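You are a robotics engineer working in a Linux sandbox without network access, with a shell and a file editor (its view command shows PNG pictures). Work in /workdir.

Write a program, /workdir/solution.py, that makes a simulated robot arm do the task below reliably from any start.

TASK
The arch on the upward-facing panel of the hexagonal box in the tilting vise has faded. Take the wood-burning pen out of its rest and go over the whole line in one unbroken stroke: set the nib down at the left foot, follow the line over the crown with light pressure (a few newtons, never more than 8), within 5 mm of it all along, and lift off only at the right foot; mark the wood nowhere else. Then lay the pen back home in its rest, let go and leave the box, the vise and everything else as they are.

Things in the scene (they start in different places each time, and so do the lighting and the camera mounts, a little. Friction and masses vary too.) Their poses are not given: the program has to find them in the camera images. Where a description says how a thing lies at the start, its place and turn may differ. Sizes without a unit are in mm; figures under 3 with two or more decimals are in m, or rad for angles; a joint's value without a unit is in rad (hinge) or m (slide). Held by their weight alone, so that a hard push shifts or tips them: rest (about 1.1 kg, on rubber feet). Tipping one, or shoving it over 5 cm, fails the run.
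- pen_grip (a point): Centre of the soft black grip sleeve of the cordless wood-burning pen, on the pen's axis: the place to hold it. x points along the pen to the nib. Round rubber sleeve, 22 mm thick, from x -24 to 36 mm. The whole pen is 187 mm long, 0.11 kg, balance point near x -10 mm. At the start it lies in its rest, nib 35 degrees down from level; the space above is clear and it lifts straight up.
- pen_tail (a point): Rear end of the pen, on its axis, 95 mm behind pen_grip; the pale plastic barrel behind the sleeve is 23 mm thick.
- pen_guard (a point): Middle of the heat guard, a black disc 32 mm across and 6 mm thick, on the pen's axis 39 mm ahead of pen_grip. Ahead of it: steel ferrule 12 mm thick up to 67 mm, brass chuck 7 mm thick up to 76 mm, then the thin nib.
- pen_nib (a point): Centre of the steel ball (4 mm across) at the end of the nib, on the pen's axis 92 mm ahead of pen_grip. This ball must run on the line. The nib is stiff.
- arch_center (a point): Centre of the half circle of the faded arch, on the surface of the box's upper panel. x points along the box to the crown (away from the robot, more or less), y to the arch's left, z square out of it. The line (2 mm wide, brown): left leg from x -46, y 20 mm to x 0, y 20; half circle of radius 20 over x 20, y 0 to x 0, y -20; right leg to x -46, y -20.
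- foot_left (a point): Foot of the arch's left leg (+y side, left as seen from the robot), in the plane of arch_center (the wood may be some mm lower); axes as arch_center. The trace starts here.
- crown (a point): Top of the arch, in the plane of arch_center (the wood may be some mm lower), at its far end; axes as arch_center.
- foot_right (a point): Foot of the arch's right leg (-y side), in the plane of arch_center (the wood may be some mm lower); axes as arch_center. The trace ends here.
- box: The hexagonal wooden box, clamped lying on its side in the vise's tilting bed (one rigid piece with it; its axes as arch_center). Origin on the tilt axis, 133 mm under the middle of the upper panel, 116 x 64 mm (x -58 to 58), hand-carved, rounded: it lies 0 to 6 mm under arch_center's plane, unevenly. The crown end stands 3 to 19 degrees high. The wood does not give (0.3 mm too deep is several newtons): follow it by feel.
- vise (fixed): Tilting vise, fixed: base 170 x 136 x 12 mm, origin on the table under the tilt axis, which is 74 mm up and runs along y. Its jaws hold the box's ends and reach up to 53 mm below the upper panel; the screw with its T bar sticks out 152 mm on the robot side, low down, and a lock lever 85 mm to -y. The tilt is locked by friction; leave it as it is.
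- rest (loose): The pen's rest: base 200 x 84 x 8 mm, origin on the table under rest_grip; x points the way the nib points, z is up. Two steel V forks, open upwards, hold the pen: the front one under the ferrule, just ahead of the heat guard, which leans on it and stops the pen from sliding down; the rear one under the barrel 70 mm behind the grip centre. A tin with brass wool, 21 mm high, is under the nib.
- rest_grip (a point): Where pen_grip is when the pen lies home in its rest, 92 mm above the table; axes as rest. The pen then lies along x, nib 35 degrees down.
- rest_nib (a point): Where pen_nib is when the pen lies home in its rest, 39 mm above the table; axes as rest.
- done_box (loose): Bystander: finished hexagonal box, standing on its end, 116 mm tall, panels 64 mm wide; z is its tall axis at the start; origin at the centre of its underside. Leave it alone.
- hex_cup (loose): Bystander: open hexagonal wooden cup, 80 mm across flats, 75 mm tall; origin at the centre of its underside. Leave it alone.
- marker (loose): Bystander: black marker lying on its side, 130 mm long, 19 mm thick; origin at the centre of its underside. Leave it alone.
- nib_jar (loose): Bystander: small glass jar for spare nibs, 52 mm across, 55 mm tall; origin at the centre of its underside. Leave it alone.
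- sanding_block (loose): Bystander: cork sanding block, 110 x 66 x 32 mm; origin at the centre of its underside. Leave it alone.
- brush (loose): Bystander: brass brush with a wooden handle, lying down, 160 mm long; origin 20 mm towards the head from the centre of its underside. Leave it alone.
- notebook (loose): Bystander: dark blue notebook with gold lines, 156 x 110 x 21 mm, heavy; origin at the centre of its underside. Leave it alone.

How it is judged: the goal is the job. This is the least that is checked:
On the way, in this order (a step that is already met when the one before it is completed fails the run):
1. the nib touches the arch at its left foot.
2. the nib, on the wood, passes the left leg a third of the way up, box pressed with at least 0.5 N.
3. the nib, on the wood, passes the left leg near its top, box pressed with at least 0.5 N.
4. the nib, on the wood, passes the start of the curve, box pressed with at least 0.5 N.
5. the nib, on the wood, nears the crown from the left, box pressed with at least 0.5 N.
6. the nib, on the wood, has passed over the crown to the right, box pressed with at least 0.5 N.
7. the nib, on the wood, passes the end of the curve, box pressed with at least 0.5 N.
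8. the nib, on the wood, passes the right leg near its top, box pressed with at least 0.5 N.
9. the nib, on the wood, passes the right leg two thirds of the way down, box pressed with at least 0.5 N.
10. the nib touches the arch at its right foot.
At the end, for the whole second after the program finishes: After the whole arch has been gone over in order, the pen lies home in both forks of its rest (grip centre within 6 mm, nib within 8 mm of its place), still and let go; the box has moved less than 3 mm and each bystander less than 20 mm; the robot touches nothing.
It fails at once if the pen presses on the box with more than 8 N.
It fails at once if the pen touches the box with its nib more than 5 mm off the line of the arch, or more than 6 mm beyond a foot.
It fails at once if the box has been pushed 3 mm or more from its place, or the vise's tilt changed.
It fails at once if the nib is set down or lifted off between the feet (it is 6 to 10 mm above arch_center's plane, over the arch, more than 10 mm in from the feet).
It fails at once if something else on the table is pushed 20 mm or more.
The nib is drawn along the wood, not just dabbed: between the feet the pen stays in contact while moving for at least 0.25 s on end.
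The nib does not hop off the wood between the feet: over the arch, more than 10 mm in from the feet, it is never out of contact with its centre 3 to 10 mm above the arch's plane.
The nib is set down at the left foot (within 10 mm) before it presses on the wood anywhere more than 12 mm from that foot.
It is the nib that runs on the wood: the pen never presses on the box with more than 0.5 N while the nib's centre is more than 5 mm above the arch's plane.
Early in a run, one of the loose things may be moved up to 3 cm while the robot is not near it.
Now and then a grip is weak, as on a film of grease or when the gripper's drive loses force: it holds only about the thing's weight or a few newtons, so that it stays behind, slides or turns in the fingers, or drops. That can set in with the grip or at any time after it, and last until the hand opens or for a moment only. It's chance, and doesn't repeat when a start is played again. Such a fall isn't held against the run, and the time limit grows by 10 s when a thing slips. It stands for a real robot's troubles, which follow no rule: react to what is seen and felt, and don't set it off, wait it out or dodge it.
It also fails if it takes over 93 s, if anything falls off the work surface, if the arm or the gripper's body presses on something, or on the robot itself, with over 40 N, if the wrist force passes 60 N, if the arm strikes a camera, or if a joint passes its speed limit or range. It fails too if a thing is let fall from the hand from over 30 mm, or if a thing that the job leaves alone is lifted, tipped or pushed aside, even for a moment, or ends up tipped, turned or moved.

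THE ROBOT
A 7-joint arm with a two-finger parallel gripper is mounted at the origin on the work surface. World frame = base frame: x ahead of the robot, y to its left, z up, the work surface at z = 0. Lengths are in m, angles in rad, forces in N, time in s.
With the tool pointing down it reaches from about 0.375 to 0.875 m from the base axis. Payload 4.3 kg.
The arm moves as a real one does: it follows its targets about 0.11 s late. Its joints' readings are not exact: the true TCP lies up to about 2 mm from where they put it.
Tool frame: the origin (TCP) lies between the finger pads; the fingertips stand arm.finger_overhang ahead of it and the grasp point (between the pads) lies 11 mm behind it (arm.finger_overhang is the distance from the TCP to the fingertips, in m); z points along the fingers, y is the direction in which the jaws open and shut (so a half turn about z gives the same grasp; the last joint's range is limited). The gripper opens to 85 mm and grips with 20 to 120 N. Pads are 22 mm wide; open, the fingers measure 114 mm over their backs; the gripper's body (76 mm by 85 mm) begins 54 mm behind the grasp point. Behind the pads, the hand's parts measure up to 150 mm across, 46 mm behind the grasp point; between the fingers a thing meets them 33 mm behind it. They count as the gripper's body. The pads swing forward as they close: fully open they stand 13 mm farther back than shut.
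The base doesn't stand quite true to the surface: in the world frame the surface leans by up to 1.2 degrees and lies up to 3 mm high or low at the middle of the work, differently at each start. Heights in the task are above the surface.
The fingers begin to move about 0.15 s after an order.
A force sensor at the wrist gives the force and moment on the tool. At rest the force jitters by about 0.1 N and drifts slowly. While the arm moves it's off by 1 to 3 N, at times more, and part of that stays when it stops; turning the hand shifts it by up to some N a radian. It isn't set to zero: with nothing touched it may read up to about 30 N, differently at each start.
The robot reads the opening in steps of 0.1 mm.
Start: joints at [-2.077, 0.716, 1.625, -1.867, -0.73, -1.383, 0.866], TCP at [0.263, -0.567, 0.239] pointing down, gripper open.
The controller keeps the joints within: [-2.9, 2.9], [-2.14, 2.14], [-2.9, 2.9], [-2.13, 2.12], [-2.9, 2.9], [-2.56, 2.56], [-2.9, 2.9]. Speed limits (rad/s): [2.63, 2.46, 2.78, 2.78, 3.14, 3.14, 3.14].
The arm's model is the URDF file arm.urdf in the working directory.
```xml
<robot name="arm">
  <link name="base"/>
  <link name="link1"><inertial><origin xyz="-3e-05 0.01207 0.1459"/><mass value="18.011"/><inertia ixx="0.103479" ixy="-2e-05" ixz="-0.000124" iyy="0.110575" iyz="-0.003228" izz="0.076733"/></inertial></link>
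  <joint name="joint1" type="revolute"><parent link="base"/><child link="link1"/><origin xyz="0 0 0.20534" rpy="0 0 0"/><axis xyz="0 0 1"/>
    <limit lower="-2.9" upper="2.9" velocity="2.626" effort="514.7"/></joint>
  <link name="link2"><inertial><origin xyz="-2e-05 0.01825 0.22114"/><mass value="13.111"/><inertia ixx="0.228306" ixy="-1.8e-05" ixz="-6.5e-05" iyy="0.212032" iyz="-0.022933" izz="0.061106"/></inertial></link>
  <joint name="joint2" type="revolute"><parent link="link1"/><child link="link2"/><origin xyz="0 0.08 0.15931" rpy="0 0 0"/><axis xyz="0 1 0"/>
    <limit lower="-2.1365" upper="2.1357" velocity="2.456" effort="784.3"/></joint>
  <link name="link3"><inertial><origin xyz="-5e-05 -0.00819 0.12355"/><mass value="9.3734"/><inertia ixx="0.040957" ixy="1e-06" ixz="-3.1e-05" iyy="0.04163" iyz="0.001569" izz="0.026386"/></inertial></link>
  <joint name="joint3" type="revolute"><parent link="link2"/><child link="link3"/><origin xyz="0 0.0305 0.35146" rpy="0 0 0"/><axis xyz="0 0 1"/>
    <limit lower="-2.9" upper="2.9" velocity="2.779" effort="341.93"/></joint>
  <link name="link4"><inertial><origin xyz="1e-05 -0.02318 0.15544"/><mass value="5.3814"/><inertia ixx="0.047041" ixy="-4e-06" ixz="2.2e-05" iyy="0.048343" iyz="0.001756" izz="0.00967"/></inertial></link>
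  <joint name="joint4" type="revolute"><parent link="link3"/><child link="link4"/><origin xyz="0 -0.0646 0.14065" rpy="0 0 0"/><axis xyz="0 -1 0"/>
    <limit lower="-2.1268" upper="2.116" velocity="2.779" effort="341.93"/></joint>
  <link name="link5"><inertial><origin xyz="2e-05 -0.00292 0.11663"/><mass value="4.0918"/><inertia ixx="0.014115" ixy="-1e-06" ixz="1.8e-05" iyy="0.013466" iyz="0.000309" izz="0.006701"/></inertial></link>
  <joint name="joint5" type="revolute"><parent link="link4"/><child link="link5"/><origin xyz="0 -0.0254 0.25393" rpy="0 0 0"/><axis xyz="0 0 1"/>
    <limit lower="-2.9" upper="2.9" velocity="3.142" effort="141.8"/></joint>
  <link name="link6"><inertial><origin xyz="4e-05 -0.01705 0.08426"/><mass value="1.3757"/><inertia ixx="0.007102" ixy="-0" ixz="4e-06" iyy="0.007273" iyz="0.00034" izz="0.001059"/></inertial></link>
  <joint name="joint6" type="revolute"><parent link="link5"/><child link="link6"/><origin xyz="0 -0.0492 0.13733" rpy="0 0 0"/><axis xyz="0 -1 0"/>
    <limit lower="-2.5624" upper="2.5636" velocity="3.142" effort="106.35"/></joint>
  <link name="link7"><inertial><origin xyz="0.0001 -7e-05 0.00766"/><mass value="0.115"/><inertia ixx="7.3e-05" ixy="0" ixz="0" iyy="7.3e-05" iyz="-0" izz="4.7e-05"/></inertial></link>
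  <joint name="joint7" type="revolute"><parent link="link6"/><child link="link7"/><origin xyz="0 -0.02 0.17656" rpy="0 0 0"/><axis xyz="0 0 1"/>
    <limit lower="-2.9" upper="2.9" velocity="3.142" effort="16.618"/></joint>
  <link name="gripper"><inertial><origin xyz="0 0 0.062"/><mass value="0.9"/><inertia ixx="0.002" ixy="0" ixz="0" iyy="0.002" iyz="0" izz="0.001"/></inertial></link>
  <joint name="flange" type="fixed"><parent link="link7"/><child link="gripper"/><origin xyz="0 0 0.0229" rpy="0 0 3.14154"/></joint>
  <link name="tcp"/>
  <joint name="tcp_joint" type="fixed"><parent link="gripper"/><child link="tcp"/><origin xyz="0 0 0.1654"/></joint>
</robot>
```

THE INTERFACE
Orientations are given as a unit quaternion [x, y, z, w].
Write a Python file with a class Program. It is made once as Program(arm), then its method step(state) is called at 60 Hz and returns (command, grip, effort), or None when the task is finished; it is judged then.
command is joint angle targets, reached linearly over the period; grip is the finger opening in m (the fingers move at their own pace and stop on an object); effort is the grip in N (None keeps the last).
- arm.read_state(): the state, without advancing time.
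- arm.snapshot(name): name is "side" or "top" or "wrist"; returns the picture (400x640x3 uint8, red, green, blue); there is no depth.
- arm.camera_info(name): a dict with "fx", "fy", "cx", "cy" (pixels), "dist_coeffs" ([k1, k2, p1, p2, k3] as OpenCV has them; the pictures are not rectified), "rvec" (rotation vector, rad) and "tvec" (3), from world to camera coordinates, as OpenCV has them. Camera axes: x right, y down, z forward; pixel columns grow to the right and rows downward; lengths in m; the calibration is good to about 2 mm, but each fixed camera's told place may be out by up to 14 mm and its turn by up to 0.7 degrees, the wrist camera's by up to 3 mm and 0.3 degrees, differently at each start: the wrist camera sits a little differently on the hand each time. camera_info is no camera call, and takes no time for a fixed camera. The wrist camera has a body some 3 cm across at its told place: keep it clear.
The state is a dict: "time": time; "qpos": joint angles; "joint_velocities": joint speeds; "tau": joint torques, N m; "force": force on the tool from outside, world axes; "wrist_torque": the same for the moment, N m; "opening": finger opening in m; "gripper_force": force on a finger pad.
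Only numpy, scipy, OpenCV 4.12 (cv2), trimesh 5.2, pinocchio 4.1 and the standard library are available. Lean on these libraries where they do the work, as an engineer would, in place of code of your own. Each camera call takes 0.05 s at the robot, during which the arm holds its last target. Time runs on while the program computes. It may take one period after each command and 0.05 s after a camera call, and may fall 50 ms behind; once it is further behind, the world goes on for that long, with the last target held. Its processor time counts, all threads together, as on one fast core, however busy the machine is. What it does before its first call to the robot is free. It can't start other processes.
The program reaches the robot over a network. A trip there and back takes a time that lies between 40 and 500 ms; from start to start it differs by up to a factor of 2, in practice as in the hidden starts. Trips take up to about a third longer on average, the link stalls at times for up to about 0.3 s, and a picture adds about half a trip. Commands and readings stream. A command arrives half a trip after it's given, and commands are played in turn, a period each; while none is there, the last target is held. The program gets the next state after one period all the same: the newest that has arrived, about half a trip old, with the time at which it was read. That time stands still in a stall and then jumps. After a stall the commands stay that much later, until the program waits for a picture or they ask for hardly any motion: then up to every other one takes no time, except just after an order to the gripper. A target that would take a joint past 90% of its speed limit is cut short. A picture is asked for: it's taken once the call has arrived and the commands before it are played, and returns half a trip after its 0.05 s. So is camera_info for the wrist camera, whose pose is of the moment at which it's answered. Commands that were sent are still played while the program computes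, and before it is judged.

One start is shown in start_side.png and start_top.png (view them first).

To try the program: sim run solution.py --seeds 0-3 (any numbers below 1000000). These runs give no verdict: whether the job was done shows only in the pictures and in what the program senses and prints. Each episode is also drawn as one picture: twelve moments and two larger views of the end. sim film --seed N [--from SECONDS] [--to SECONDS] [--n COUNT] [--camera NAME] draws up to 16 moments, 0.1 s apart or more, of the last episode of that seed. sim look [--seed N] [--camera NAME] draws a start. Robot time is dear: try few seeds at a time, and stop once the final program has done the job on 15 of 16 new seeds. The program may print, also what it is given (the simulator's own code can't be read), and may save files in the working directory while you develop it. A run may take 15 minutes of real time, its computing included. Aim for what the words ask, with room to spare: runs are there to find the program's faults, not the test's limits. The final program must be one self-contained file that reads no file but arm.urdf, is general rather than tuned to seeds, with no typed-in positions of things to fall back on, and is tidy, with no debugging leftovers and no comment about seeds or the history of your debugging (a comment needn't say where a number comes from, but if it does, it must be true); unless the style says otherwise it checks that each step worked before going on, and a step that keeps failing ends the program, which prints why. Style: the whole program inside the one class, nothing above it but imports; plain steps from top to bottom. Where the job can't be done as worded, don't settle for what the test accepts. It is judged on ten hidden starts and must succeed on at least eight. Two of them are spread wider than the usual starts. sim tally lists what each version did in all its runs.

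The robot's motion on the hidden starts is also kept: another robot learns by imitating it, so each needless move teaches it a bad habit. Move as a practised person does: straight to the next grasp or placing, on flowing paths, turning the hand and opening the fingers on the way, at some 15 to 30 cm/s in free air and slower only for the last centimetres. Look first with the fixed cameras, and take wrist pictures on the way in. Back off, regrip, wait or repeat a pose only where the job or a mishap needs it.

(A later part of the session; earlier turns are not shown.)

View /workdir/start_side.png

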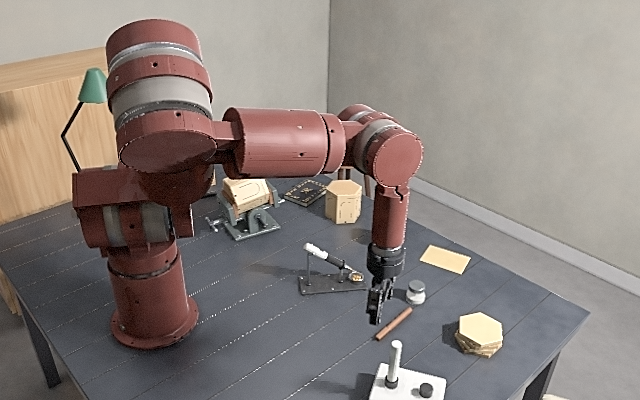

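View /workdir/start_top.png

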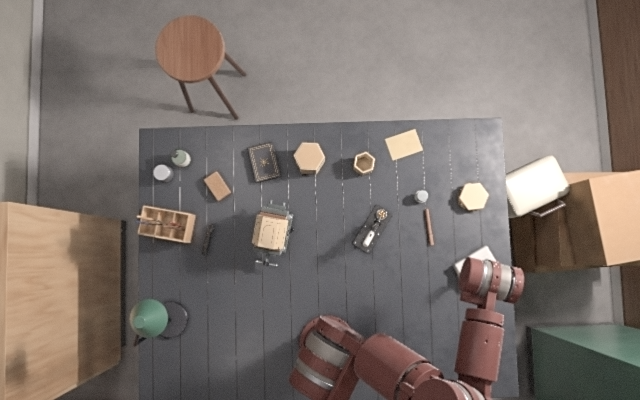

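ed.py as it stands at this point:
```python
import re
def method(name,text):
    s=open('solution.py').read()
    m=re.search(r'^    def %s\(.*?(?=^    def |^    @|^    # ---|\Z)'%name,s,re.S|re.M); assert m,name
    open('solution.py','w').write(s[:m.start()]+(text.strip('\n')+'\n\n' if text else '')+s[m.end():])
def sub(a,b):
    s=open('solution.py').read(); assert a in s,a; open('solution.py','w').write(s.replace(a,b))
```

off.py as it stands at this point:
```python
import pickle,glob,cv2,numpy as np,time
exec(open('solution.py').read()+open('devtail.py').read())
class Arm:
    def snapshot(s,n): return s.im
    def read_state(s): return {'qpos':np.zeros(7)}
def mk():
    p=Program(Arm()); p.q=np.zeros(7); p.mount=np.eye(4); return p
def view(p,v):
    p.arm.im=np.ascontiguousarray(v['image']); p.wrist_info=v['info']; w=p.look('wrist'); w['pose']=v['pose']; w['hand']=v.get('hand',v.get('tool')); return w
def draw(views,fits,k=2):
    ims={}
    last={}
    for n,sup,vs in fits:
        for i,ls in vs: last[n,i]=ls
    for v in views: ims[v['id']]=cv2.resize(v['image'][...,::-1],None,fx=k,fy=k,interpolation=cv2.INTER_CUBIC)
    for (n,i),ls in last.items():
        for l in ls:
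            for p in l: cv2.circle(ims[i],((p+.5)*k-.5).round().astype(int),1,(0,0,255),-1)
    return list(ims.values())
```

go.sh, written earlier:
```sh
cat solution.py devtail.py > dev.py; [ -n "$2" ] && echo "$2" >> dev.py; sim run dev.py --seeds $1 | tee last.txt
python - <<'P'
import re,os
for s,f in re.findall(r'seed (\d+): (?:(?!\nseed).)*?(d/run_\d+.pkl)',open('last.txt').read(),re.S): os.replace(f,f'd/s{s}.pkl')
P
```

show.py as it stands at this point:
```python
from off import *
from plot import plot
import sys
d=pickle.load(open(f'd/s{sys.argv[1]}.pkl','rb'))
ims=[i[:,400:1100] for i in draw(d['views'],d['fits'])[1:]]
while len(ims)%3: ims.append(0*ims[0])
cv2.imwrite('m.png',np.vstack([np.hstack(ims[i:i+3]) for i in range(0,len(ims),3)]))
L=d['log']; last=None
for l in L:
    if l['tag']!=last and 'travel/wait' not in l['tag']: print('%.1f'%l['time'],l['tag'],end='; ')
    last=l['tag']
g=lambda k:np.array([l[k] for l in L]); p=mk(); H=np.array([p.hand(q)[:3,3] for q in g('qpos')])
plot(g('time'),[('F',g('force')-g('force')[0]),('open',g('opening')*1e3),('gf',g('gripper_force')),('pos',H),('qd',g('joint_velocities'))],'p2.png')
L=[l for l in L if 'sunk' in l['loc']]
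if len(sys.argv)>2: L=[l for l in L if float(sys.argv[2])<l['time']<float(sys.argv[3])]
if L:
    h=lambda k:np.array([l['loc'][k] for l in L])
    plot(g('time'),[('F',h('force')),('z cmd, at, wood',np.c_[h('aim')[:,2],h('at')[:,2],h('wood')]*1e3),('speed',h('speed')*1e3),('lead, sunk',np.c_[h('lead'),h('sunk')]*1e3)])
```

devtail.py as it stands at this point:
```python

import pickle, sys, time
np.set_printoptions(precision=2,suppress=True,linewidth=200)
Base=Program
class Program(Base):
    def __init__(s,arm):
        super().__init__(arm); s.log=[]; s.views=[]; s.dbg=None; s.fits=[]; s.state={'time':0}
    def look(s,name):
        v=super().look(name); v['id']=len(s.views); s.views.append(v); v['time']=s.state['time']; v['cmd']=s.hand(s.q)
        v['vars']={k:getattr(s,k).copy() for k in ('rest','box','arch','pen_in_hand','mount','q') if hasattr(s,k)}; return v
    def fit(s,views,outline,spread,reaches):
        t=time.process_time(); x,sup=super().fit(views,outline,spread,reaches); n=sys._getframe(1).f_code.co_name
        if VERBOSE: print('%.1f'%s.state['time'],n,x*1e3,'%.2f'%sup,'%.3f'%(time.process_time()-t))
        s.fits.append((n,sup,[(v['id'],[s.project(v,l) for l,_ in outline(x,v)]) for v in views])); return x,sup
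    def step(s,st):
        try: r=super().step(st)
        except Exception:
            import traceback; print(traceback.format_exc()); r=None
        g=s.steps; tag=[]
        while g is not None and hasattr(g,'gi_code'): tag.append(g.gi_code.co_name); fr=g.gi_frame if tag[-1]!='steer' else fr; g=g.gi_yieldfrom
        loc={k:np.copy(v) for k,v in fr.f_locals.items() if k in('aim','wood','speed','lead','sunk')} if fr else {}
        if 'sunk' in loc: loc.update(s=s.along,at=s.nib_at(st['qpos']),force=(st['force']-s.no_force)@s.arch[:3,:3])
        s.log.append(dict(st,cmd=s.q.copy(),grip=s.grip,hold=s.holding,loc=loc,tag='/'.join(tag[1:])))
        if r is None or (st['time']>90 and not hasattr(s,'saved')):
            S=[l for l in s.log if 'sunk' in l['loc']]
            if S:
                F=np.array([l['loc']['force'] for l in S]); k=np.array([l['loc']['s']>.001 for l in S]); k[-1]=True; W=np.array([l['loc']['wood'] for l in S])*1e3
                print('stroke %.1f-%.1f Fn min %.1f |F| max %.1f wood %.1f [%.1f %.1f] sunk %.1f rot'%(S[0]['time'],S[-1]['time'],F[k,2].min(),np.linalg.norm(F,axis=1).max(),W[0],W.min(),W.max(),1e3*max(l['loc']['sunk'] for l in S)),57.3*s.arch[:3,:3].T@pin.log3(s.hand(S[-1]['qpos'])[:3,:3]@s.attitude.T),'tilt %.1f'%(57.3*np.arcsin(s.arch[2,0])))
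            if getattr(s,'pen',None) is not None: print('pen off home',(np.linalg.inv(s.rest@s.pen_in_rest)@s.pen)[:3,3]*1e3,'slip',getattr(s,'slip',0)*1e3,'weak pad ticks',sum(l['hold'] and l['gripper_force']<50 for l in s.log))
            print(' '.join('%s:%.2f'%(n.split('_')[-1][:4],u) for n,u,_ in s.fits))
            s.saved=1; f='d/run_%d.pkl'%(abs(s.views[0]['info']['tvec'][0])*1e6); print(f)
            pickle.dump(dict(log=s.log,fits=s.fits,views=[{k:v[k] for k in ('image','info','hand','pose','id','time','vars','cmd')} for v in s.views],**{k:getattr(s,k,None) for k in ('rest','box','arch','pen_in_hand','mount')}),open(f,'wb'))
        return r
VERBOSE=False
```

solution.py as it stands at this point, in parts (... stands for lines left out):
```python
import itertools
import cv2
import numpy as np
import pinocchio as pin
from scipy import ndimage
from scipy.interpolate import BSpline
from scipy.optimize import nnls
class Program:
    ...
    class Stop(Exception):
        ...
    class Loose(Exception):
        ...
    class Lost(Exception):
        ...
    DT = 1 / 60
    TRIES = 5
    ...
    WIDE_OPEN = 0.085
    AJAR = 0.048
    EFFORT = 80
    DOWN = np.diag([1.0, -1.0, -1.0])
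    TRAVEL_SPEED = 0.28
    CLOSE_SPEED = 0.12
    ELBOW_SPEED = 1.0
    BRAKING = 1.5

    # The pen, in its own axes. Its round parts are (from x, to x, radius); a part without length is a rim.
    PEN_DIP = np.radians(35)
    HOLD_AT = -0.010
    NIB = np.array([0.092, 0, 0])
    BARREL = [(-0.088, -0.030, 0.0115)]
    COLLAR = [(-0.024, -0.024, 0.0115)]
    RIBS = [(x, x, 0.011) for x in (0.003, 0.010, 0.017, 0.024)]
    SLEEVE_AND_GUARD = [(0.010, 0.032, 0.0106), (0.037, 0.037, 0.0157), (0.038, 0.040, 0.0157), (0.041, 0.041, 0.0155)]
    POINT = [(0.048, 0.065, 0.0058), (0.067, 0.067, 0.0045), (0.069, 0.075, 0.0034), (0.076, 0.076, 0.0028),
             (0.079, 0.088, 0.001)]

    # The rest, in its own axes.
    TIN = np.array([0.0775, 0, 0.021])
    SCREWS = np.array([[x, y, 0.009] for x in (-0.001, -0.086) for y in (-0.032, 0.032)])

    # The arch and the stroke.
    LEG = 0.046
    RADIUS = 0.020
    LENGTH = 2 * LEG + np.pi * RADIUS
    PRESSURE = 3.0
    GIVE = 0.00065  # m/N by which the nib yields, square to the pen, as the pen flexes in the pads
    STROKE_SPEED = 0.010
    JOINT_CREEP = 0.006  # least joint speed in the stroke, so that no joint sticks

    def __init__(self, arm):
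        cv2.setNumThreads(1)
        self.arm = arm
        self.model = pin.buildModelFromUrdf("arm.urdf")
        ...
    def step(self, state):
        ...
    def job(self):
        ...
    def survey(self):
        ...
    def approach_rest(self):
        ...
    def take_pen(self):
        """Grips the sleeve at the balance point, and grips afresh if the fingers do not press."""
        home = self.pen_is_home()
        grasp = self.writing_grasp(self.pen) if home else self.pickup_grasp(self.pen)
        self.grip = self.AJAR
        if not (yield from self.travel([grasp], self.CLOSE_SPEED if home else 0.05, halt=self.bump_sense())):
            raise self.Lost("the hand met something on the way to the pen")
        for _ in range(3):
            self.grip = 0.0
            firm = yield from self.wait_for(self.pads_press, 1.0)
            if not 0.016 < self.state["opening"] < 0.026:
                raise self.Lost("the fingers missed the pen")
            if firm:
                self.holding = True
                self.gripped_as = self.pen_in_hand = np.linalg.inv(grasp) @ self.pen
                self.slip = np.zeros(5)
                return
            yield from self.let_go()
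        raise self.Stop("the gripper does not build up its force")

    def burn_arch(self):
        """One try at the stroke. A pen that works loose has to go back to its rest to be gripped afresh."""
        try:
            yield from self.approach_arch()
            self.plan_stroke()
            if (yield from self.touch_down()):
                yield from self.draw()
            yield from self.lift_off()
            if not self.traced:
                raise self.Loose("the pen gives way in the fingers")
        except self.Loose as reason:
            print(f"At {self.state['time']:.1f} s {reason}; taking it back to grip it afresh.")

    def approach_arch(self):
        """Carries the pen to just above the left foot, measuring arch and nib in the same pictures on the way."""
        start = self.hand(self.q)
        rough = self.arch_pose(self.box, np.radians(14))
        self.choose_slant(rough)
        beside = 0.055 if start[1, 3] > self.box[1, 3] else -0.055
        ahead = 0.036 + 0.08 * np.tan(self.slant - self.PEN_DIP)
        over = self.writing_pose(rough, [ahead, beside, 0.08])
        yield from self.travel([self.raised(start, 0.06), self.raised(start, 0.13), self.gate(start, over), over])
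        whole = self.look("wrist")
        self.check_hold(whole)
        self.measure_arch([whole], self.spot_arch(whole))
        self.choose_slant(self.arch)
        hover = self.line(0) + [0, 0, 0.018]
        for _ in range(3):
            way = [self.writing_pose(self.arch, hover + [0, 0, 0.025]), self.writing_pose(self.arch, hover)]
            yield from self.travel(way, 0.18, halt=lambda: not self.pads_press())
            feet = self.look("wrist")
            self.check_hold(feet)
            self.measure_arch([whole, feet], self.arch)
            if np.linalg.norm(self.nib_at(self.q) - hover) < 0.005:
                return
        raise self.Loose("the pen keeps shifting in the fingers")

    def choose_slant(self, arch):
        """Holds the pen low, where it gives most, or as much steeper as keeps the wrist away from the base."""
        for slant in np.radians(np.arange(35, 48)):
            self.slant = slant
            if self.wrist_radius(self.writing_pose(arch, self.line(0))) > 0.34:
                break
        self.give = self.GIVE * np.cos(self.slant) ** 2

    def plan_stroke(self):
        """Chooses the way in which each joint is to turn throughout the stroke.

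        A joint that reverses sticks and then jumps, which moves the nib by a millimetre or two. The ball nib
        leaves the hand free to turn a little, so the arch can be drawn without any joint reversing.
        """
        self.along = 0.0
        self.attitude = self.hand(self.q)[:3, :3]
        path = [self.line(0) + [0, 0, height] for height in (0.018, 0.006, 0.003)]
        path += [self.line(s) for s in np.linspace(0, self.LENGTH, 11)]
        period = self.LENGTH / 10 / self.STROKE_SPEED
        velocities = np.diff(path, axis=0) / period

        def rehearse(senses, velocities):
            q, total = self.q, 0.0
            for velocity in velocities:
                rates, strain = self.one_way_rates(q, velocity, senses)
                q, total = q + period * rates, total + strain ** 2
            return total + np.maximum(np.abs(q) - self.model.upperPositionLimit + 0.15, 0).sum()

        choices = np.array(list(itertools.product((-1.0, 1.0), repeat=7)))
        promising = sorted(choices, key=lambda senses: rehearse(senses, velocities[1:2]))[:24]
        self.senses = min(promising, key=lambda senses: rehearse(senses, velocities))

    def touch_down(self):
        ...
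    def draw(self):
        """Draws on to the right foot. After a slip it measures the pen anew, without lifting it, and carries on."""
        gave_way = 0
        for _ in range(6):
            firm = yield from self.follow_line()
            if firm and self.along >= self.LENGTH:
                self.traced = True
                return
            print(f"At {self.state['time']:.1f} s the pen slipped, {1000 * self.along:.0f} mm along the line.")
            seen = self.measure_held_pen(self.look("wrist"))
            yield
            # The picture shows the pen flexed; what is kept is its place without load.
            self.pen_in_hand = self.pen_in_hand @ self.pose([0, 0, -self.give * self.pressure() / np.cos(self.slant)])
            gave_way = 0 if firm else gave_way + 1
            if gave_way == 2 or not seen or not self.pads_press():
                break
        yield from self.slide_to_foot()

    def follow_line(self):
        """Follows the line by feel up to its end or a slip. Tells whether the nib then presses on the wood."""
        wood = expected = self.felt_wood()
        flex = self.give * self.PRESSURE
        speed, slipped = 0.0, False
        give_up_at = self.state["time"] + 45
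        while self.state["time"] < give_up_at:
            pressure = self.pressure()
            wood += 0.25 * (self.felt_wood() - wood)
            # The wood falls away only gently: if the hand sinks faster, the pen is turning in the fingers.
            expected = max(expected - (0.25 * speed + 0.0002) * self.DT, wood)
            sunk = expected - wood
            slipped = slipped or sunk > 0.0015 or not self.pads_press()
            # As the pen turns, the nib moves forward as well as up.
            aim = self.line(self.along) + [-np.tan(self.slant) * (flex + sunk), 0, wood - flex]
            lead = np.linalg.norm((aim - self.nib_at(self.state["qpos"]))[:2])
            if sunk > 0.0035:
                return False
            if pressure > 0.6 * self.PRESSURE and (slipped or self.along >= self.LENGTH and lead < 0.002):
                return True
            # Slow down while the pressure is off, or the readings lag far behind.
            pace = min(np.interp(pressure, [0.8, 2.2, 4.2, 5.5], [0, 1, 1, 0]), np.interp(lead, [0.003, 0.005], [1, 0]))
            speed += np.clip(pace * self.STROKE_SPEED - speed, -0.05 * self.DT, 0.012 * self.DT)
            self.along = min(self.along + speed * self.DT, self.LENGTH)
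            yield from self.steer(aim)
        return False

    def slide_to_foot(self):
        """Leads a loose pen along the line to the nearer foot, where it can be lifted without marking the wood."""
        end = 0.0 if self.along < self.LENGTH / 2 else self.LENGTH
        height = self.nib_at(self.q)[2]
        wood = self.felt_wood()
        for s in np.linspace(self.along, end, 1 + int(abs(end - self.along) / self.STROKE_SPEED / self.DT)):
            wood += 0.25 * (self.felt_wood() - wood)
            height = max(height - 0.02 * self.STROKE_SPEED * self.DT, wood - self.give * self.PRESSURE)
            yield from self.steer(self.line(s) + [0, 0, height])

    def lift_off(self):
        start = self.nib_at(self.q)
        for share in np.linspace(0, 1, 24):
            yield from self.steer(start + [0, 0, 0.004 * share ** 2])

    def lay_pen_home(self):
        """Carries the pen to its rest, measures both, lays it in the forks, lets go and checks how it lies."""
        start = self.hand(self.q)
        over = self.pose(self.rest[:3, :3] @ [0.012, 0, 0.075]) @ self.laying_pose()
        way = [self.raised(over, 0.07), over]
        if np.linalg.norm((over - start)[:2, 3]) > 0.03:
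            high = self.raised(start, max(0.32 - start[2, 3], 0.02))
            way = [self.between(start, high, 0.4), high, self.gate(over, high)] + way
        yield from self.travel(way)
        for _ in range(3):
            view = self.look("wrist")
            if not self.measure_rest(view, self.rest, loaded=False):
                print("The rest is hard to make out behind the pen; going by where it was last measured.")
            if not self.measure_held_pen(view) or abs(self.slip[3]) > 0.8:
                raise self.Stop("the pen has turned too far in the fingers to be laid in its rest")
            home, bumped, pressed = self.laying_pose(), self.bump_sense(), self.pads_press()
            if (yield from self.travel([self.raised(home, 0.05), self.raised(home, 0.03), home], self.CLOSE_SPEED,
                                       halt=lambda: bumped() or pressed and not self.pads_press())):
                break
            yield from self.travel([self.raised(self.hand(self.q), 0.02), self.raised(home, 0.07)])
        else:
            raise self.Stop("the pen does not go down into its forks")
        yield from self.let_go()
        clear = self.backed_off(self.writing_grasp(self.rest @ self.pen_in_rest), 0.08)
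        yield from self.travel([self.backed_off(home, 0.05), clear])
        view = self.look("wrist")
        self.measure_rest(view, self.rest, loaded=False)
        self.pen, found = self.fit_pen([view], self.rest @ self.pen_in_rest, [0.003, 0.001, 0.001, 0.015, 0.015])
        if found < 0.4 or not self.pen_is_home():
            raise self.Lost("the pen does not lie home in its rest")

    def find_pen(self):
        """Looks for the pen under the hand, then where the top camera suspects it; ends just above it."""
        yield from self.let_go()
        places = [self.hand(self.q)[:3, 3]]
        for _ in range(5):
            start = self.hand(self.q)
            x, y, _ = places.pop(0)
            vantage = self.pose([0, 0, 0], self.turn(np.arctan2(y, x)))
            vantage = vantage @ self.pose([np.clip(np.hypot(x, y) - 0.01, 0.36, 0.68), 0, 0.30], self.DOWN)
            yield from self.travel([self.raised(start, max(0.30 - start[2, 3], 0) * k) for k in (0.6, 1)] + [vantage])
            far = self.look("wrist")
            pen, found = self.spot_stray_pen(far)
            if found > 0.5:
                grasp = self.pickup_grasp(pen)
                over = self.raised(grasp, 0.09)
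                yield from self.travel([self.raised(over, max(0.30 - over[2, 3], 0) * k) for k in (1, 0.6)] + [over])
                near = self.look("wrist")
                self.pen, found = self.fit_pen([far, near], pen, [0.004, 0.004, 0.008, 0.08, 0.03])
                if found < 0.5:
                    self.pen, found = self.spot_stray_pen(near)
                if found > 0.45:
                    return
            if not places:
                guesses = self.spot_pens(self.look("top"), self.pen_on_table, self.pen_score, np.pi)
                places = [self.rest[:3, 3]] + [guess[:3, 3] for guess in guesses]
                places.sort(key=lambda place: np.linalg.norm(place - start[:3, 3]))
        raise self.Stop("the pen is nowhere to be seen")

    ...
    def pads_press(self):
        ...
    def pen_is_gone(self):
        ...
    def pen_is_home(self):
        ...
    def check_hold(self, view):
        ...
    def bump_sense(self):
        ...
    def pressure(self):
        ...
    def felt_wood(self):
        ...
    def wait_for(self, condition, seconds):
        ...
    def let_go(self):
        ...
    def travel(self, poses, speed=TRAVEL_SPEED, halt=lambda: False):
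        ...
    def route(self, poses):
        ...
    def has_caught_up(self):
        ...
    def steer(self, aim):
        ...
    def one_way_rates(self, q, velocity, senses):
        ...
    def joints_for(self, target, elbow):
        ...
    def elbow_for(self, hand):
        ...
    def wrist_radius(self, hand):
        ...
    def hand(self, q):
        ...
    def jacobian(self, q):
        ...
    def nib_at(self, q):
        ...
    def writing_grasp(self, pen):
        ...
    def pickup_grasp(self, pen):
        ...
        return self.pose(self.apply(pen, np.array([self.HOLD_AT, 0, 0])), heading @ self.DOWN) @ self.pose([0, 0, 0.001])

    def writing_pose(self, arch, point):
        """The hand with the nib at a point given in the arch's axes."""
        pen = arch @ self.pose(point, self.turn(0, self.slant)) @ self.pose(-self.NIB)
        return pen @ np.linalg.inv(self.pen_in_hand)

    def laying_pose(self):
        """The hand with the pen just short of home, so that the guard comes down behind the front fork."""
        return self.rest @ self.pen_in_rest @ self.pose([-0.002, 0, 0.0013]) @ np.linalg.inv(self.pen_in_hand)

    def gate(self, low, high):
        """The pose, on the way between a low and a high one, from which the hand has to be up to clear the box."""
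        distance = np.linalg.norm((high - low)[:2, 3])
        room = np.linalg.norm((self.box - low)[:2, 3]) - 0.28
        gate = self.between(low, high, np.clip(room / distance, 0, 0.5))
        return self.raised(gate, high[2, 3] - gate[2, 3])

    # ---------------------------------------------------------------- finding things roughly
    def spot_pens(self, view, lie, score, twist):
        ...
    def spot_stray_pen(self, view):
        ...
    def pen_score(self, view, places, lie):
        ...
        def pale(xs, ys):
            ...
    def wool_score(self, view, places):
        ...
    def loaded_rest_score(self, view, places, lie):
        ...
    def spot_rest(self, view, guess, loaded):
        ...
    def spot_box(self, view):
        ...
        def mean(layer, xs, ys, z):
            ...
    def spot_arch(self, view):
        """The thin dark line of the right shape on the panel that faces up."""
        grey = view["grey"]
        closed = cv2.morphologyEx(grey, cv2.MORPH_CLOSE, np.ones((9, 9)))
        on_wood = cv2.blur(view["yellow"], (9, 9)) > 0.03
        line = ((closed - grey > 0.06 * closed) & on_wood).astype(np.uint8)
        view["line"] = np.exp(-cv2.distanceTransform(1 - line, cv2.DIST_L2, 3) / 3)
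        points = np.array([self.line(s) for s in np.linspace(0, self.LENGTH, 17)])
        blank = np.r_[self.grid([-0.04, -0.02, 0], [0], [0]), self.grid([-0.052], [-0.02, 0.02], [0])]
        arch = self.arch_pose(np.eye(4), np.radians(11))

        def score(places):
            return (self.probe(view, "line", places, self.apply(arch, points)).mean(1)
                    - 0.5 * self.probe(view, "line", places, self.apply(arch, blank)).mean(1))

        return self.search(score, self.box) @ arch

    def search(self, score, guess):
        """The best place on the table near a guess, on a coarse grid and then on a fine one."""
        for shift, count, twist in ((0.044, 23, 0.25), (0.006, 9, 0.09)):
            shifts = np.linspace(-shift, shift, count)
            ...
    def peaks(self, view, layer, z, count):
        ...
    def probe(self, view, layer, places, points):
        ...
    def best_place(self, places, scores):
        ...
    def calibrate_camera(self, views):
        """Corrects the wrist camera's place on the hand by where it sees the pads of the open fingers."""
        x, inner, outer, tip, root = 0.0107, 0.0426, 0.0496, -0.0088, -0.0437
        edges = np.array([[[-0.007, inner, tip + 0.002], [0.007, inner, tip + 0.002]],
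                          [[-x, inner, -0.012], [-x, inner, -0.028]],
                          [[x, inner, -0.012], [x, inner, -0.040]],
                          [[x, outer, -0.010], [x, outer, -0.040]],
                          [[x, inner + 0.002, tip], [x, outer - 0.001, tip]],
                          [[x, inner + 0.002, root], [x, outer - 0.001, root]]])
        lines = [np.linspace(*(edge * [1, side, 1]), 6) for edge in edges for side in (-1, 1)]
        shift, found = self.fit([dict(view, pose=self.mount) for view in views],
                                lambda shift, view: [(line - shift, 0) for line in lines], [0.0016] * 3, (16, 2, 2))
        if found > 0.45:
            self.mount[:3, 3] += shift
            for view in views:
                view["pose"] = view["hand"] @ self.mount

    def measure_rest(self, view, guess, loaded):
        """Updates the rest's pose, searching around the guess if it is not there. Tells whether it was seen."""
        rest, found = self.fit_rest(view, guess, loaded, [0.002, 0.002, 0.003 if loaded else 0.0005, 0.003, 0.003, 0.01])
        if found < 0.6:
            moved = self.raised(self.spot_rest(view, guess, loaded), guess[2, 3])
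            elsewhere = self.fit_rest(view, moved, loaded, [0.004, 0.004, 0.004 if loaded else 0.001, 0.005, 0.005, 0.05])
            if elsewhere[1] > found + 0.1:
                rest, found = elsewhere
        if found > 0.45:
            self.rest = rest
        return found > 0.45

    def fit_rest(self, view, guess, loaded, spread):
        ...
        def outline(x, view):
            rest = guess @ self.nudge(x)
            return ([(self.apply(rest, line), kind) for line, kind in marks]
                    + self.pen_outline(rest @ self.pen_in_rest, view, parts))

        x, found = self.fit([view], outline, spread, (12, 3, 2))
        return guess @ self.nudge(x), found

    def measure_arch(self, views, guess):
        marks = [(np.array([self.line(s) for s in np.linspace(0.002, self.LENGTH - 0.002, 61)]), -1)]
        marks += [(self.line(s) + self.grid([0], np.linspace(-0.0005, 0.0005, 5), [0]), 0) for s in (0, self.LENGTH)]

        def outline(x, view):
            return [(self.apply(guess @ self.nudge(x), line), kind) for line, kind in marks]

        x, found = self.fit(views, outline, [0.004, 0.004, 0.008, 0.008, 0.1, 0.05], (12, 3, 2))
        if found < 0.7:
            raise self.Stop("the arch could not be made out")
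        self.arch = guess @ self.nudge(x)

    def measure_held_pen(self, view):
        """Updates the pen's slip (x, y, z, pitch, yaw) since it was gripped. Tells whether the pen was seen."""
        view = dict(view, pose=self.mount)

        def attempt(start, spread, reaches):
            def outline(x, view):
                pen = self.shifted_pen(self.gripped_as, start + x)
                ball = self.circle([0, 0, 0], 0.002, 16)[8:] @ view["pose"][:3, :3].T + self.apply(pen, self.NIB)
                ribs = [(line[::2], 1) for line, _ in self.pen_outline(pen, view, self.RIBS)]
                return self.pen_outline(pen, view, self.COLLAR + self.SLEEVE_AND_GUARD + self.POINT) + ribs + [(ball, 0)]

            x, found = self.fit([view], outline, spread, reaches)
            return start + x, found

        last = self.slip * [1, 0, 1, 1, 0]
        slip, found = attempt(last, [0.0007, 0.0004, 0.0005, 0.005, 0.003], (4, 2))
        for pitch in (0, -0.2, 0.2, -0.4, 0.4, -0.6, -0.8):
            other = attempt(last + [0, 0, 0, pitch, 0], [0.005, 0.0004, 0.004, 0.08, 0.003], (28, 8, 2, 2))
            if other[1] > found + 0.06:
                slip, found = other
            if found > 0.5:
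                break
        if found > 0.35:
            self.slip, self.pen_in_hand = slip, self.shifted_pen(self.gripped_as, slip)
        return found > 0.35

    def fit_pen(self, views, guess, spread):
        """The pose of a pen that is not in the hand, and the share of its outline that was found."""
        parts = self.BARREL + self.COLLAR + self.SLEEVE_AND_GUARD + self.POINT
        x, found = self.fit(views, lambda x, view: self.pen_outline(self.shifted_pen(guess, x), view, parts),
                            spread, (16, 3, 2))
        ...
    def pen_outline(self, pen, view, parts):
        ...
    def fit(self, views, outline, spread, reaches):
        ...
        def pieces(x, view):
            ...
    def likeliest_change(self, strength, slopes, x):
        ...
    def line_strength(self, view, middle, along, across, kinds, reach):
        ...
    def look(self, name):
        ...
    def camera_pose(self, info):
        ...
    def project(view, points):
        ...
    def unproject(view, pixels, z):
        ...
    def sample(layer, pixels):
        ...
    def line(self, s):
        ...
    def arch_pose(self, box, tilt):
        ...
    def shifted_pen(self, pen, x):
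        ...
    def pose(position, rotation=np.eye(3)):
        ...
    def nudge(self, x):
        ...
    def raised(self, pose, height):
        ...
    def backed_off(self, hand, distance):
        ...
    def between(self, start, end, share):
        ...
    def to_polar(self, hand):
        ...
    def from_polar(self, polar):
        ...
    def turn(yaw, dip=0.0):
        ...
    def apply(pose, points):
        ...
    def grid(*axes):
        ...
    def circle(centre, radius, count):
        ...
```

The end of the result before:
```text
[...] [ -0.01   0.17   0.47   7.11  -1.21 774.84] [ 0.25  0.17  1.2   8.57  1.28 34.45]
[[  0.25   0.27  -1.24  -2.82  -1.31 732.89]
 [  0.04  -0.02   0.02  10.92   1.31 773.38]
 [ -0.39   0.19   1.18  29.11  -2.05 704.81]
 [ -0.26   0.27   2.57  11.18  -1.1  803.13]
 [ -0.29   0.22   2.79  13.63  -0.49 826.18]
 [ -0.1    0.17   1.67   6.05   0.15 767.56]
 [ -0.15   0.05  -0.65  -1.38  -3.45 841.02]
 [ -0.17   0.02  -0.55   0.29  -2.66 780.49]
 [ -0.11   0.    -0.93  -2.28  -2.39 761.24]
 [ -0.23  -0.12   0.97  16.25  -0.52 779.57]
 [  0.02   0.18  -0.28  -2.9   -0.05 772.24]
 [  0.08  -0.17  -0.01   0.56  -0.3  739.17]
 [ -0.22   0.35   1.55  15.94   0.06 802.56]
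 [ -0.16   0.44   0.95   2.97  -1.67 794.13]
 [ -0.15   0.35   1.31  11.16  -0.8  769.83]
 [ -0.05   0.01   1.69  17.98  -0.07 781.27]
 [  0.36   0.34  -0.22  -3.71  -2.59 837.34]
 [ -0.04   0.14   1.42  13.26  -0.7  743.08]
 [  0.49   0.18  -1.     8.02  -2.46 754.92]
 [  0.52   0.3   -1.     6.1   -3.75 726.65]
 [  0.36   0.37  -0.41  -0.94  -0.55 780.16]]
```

```bash
cd /workdir; python - <<'E'
from ed import *
sub("(0.003, 0.010, 0.017, 0.024)","(0.0031, 0.0102, 0.0172, 0.0243)")
sub("(0.037, 0.037, 0.0157), (0.038, 0.040, 0.0157), (0.041, 0.041, 0.0155)]","(0.0374, 0.0374, 0.0154), (0.038, 0.040, 0.0154),\n                        (0.041, 0.041, 0.0154)]")
sub("0.0058)","0.0059)"); sub("0.088, 0.001)","0.088, 0.0012)")
sub("PRESSURE = 3.0","PRESSURE = 2.6"); sub("STROKE_SPEED = 0.010","STROKE_SPEED = 0.009")
sub("[0.8, 2.2, 4.2, 5.5]","[0.7, 1.9, 3.4, 5.0]")
sub("np.arange(35, 48)","np.arange(32, 48)")
sub('''        last = self.slip * [1, 0, 1, 1, 0]
        slip, found = attempt(last, [0.0007, 0.0004, 0.0005, 0.005, 0.003], (4, 2))
        for pitch in (0, -0.2, 0.2, -0.4, 0.4, -0.6, -0.8):
            other = attempt(last + [0, 0, 0, pitch, 0], [0.005, 0.0004, 0.004, 0.08, 0.003], (28, 8, 2, 2))
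            if other[1] > found + 0.06:
                slip, found = other
            if found > 0.5:
                break
        if found > 0.35:
            self.slip, self.pen_in_hand = slip, self.shifted_pen(self.gripped_as, slip)
        return found > 0.35
''','''        slip = self.slip
        shift, found = attempt(slip, [0.0007, 0.0004, 0.0003, 0.004, 0.003], (4, 2))
        for pitch in (0, -0.2, 0.2, -0.4, 0.4, -0.6, -0.8):
            other, other_found = attempt(self.slip + [0, 0, 0, pitch, 0], [0.005, 0.0004, 0.004, 0.08, 0.003], (28, 8, 2, 2))
            # One picture tells little about depth, so a small change has to fit much better to count as a slip.
            large = np.any(np.abs(other - self.slip)[[0, 2, 3]] > [0.0015, 0.0035, 0.04])
            if other_found > found + (0.04 if large else 0.15):
                shift, found, slip = other, other_found, other * [1, 0, 1, 1, 0]
            if found > 0.58:
                break
        if found > 0.4:
            self.slip, self.pen_in_hand = slip, self.shifted_pen(self.gripped_as, shift)
        return found > 0.4
''')
method('laying_pose','''
    def laying_pose(self):
        """The hand with the pen just above its hard forks, and the guard just behind the front one."""
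        gap = 0.0015 if self.taken_from_rest and not self.slip.any() else 0.004
        pen = self.raised(self.rest @ self.pen_in_rest @ self.pose([-0.0007, 0, 0]), gap)
        return pen @ np.linalg.inv(self.shifted_pen(self.gripped_as, self.slip))
''')
sub("        home = self.pen_is_home()\n","        home = self.taken_from_rest = self.pen_is_home()\n")
sub('''        if found > 0.45:
            self.rest = rest
''','''        # The arm returns to a place more exactly than it measures one: keep the old pose unless the rest has moved.
        if found > 0.45 and (loaded or np.abs(self.apply(rest, self.SCREWS) - self.apply(guess, self.SCREWS)).max() > 0.003):
            self.rest = rest
''')
sub("0.003 if loaded else 0.0005, 0.003, 0.003, 0.01]","height / 2, lean, lean, 0.01]")
sub("0.004 if loaded else 0.001, 0.005, 0.005, 0.05]","height, lean, lean, 0.05]")
sub("        rest, found = self.fit_rest(view, guess","        height, lean = (0.005, 0.004) if loaded else (0.0005, 0.001)\n        rest, found = self.fit_rest(view, guess")
method('approach_arch','''
    def approach_arch(self):
        """Carries the pen to just above the left foot, measuring arch and nib in the same pictures on the way."""
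        start = self.hand(self.q)
        rough = self.arch_pose(self.box, np.radians(12))
        beside = 0.06 if start[1, 3] > self.box[1, 3] else -0.06
        way = [self.raised(start, 0.06), self.raised(start, 0.13)]
        for _ in range(3):
            self.choose_slant(rough)
            over = self.writing_pose(rough, [0.045 + 0.08 * (self.slant - self.PEN_DIP), beside, 0.08])
            yield from self.travel(way + [self.gate(self.hand(self.q), over), over])
            whole = self.look("wrist")
            self.check_hold(whole)
            rough, way = self.spot_arch(whole), []
            if self.measure_arch([whole], rough):
                break
        else:
            raise self.Stop("the arch could not be made out")
        self.choose_slant(self.arch)
        hover = self.line(0) + [0, 0, 0.018]
        for _ in range(3):
            way = [self.writing_pose(self.arch, hover + [0, 0, 0.025]), self.writing_pose(self.arch, hover)]
            yield from self.travel(way, 0.18, halt=lambda: not self.pads_press())
            feet = self.look("wrist")
            self.check_hold(feet)
            if self.measure_arch([whole, feet], self.arch) and np.linalg.norm(self.nib_at(self.q) - hover) < 0.006:
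                return
        raise self.Loose("the nib could not be brought over the left foot")
''')
sub('''        if found < 0.7:
            raise self.Stop("the arch could not be made out")
        self.arch = guess @ self.nudge(x)
''','''        arch = guess @ self.nudge(x)
        in_picture = np.mean(self.project(views[0], self.apply(arch, marks[0][0]))[:, 1] > 3)
        good = found > 0.75 and in_picture > 0.7 and 0.18 < arch[2, 3] < 0.225
        if good:
            self.arch = arch
        return good
''')
sub("    def measure_arch(self, views, guess):\n",'    def measure_arch(self, views, guess):\n        """Updates the arch\'s pose from its line and the ends of its legs. Tells whether it was seen well."""\n')
sub("        return self.search(score, self.box) @ arch","        self.box = self.search(score, self.box)\n        return self.box @ arch")
sub("distance = np.linalg.norm((high - low)[:2, 3])","distance = max(np.linalg.norm((high - low)[:2, 3]), 0.01)")
sub("        self.along = 0.0\n","        self.along, self.relief = 0.0, []\n")
sub("            lead = np.linalg","            self.relief.append((self.along, expected))\n            lead = np.linalg")
method('slide_to_foot','''
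    def slide_to_foot(self):
        """Leads a loose pen along the line, at the heights felt so far, to the nearer foot, where it may be lifted."""
        end = 0.0 if self.along < self.LENGTH / 2 else self.LENGTH
        way = np.linspace(self.along, end, 1 + int(abs(end - self.along) / self.STROKE_SPEED / self.DT))
        heights = np.interp(np.minimum(way, self.LENGTH - way), *np.transpose(self.relief)) - 0.02 * abs(way - way[0])
        wood = self.felt_wood()
        for s, height in zip(way, heights - heights[0] + self.nib_at(self.q)[2]):
            wood += 0.25 * (self.felt_wood() - wood)
            yield from self.steer(self.line(s) + [0, 0, max(height, wood - self.give * self.PRESSURE)])
''')
E
cat >> devtail.py <<'E'
FAULT=None
Dev=Program
class Program(Dev):
    # injected faults: (step name, seconds into it, duration, opening, hide pad force); CHECK: pictures during the stroke
    t0=None; over=False; nextchk=0.002
    def step(s,st):
        on=FAULT and s.t0 is not None and not s.over and 0<st['time']-s.t0-FAULT[1]
        if on and FAULT[4] and st['time']-s.t0-FAULT[1]<FAULT[2]+.7: st=dict(st,gripper_force=78.)
        r=super().step(st)
        if r is None: return r
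        if CHECK and 'follow' in s.log[-1]['tag'] and s.along>s.nextchk:
            s.nextchk+=.0252; s.look('wrist')
        if FAULT and s.t0 is None and FAULT[0] in s.log[-1]['tag']: s.t0=st['time']
        if on and r[1]>0: s.over=True
        elif on and st['time']-s.t0-FAULT[1]<FAULT[2]: return r[0],FAULT[3],r[2]
        return r
CHECK=False
E
bash go.sh 44 "CHECK=True"; bash go.sh 1; cat > chk.py <<'E'
from off import *
import sys
d=pickle.load(open(f'd/s{sys.argv[1]}.pkl','rb')); p=mk(); o=[]
for v in d['views'][5:12]:
    u=int(p.project(dict(v,pose=d['mount']),p.apply(d['pen_in_hand'],p.NIB))[0]); o.append(cv2.resize(v['image'][:90,u-27:u+27,::-1],None,fx=5,fy=5,interpolation=cv2.INTER_CUBIC))
cv2.imwrite('m.png',np.hstack(o))
E
python chk.py 44
```

View /workdir/m.png

```text
seed 44: ran (38.68 s, 0.39 s of it while the program computed)
  peaks (forces smoothed over 0.04 s; joint_speed as a share of its limit): {'wrist_N': 6.54, 'joint_speed': 0.69}
  printed:
    Done: the arch is traced and the pen is home.
    stroke 12.7-31.8 Fn min 1.8 |F| max 4.4 wood 3.1 [2.7 6.8] sunk 0.2 rot [-1.64  7.79 -0.64] tilt 19.5
    pen off home [0.19 0.31 0.46] slip [  0.8   -0.    -0.96 -77.14  -0.  ] weak pad ticks 6
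    rest:0.82 came:0.78 rest:0.81 atte:0.72 atte:0.75 arch:0.94 atte:0.52 atte:0.73 arch:0.94 atte:0.76 atte:0.78 arch:0.85 rest:0.86 atte:0.76 atte:0.74 rest:0.94 pen:0.79
    d/run_21457.pkl
seed 44 drawn, picture: /workdir/pics/film_15_44.png
1 run
seed 1: ran (42.51 s, 0.43 s of it while the program computed)
  peaks (forces smoothed over 0.04 s; joint_speed as a share of its limit): {'wrist_N': 7.68, 'joint_speed': 0.31}
  printed:
    Done: the arch is traced and the pen is home.
    stroke 16.4-34.1 Fn min 1.6 |F| max 4.2 wood 0.1 [-0.2 3.6] sunk 0.2 rot [3.1  3.03 0.15] tilt 14.6
    pen off home [ 0.33 -0.86  0.61] slip [0. 0. 0. 0. 0.] weak pad ticks 0
    rest:0.15 rest:0.80 came:0.88 rest:0.83 atte:0.73 atte:0.80 arch:0.97 atte:0.77 atte:0.82 arch:0.93 rest:0.88 atte:0.72 atte:0.72 rest:0.96 pen:0.70
    d/run_35715.pkl
seed 1 drawn, picture: /workdir/pics/film_16_1.png
1 run
```

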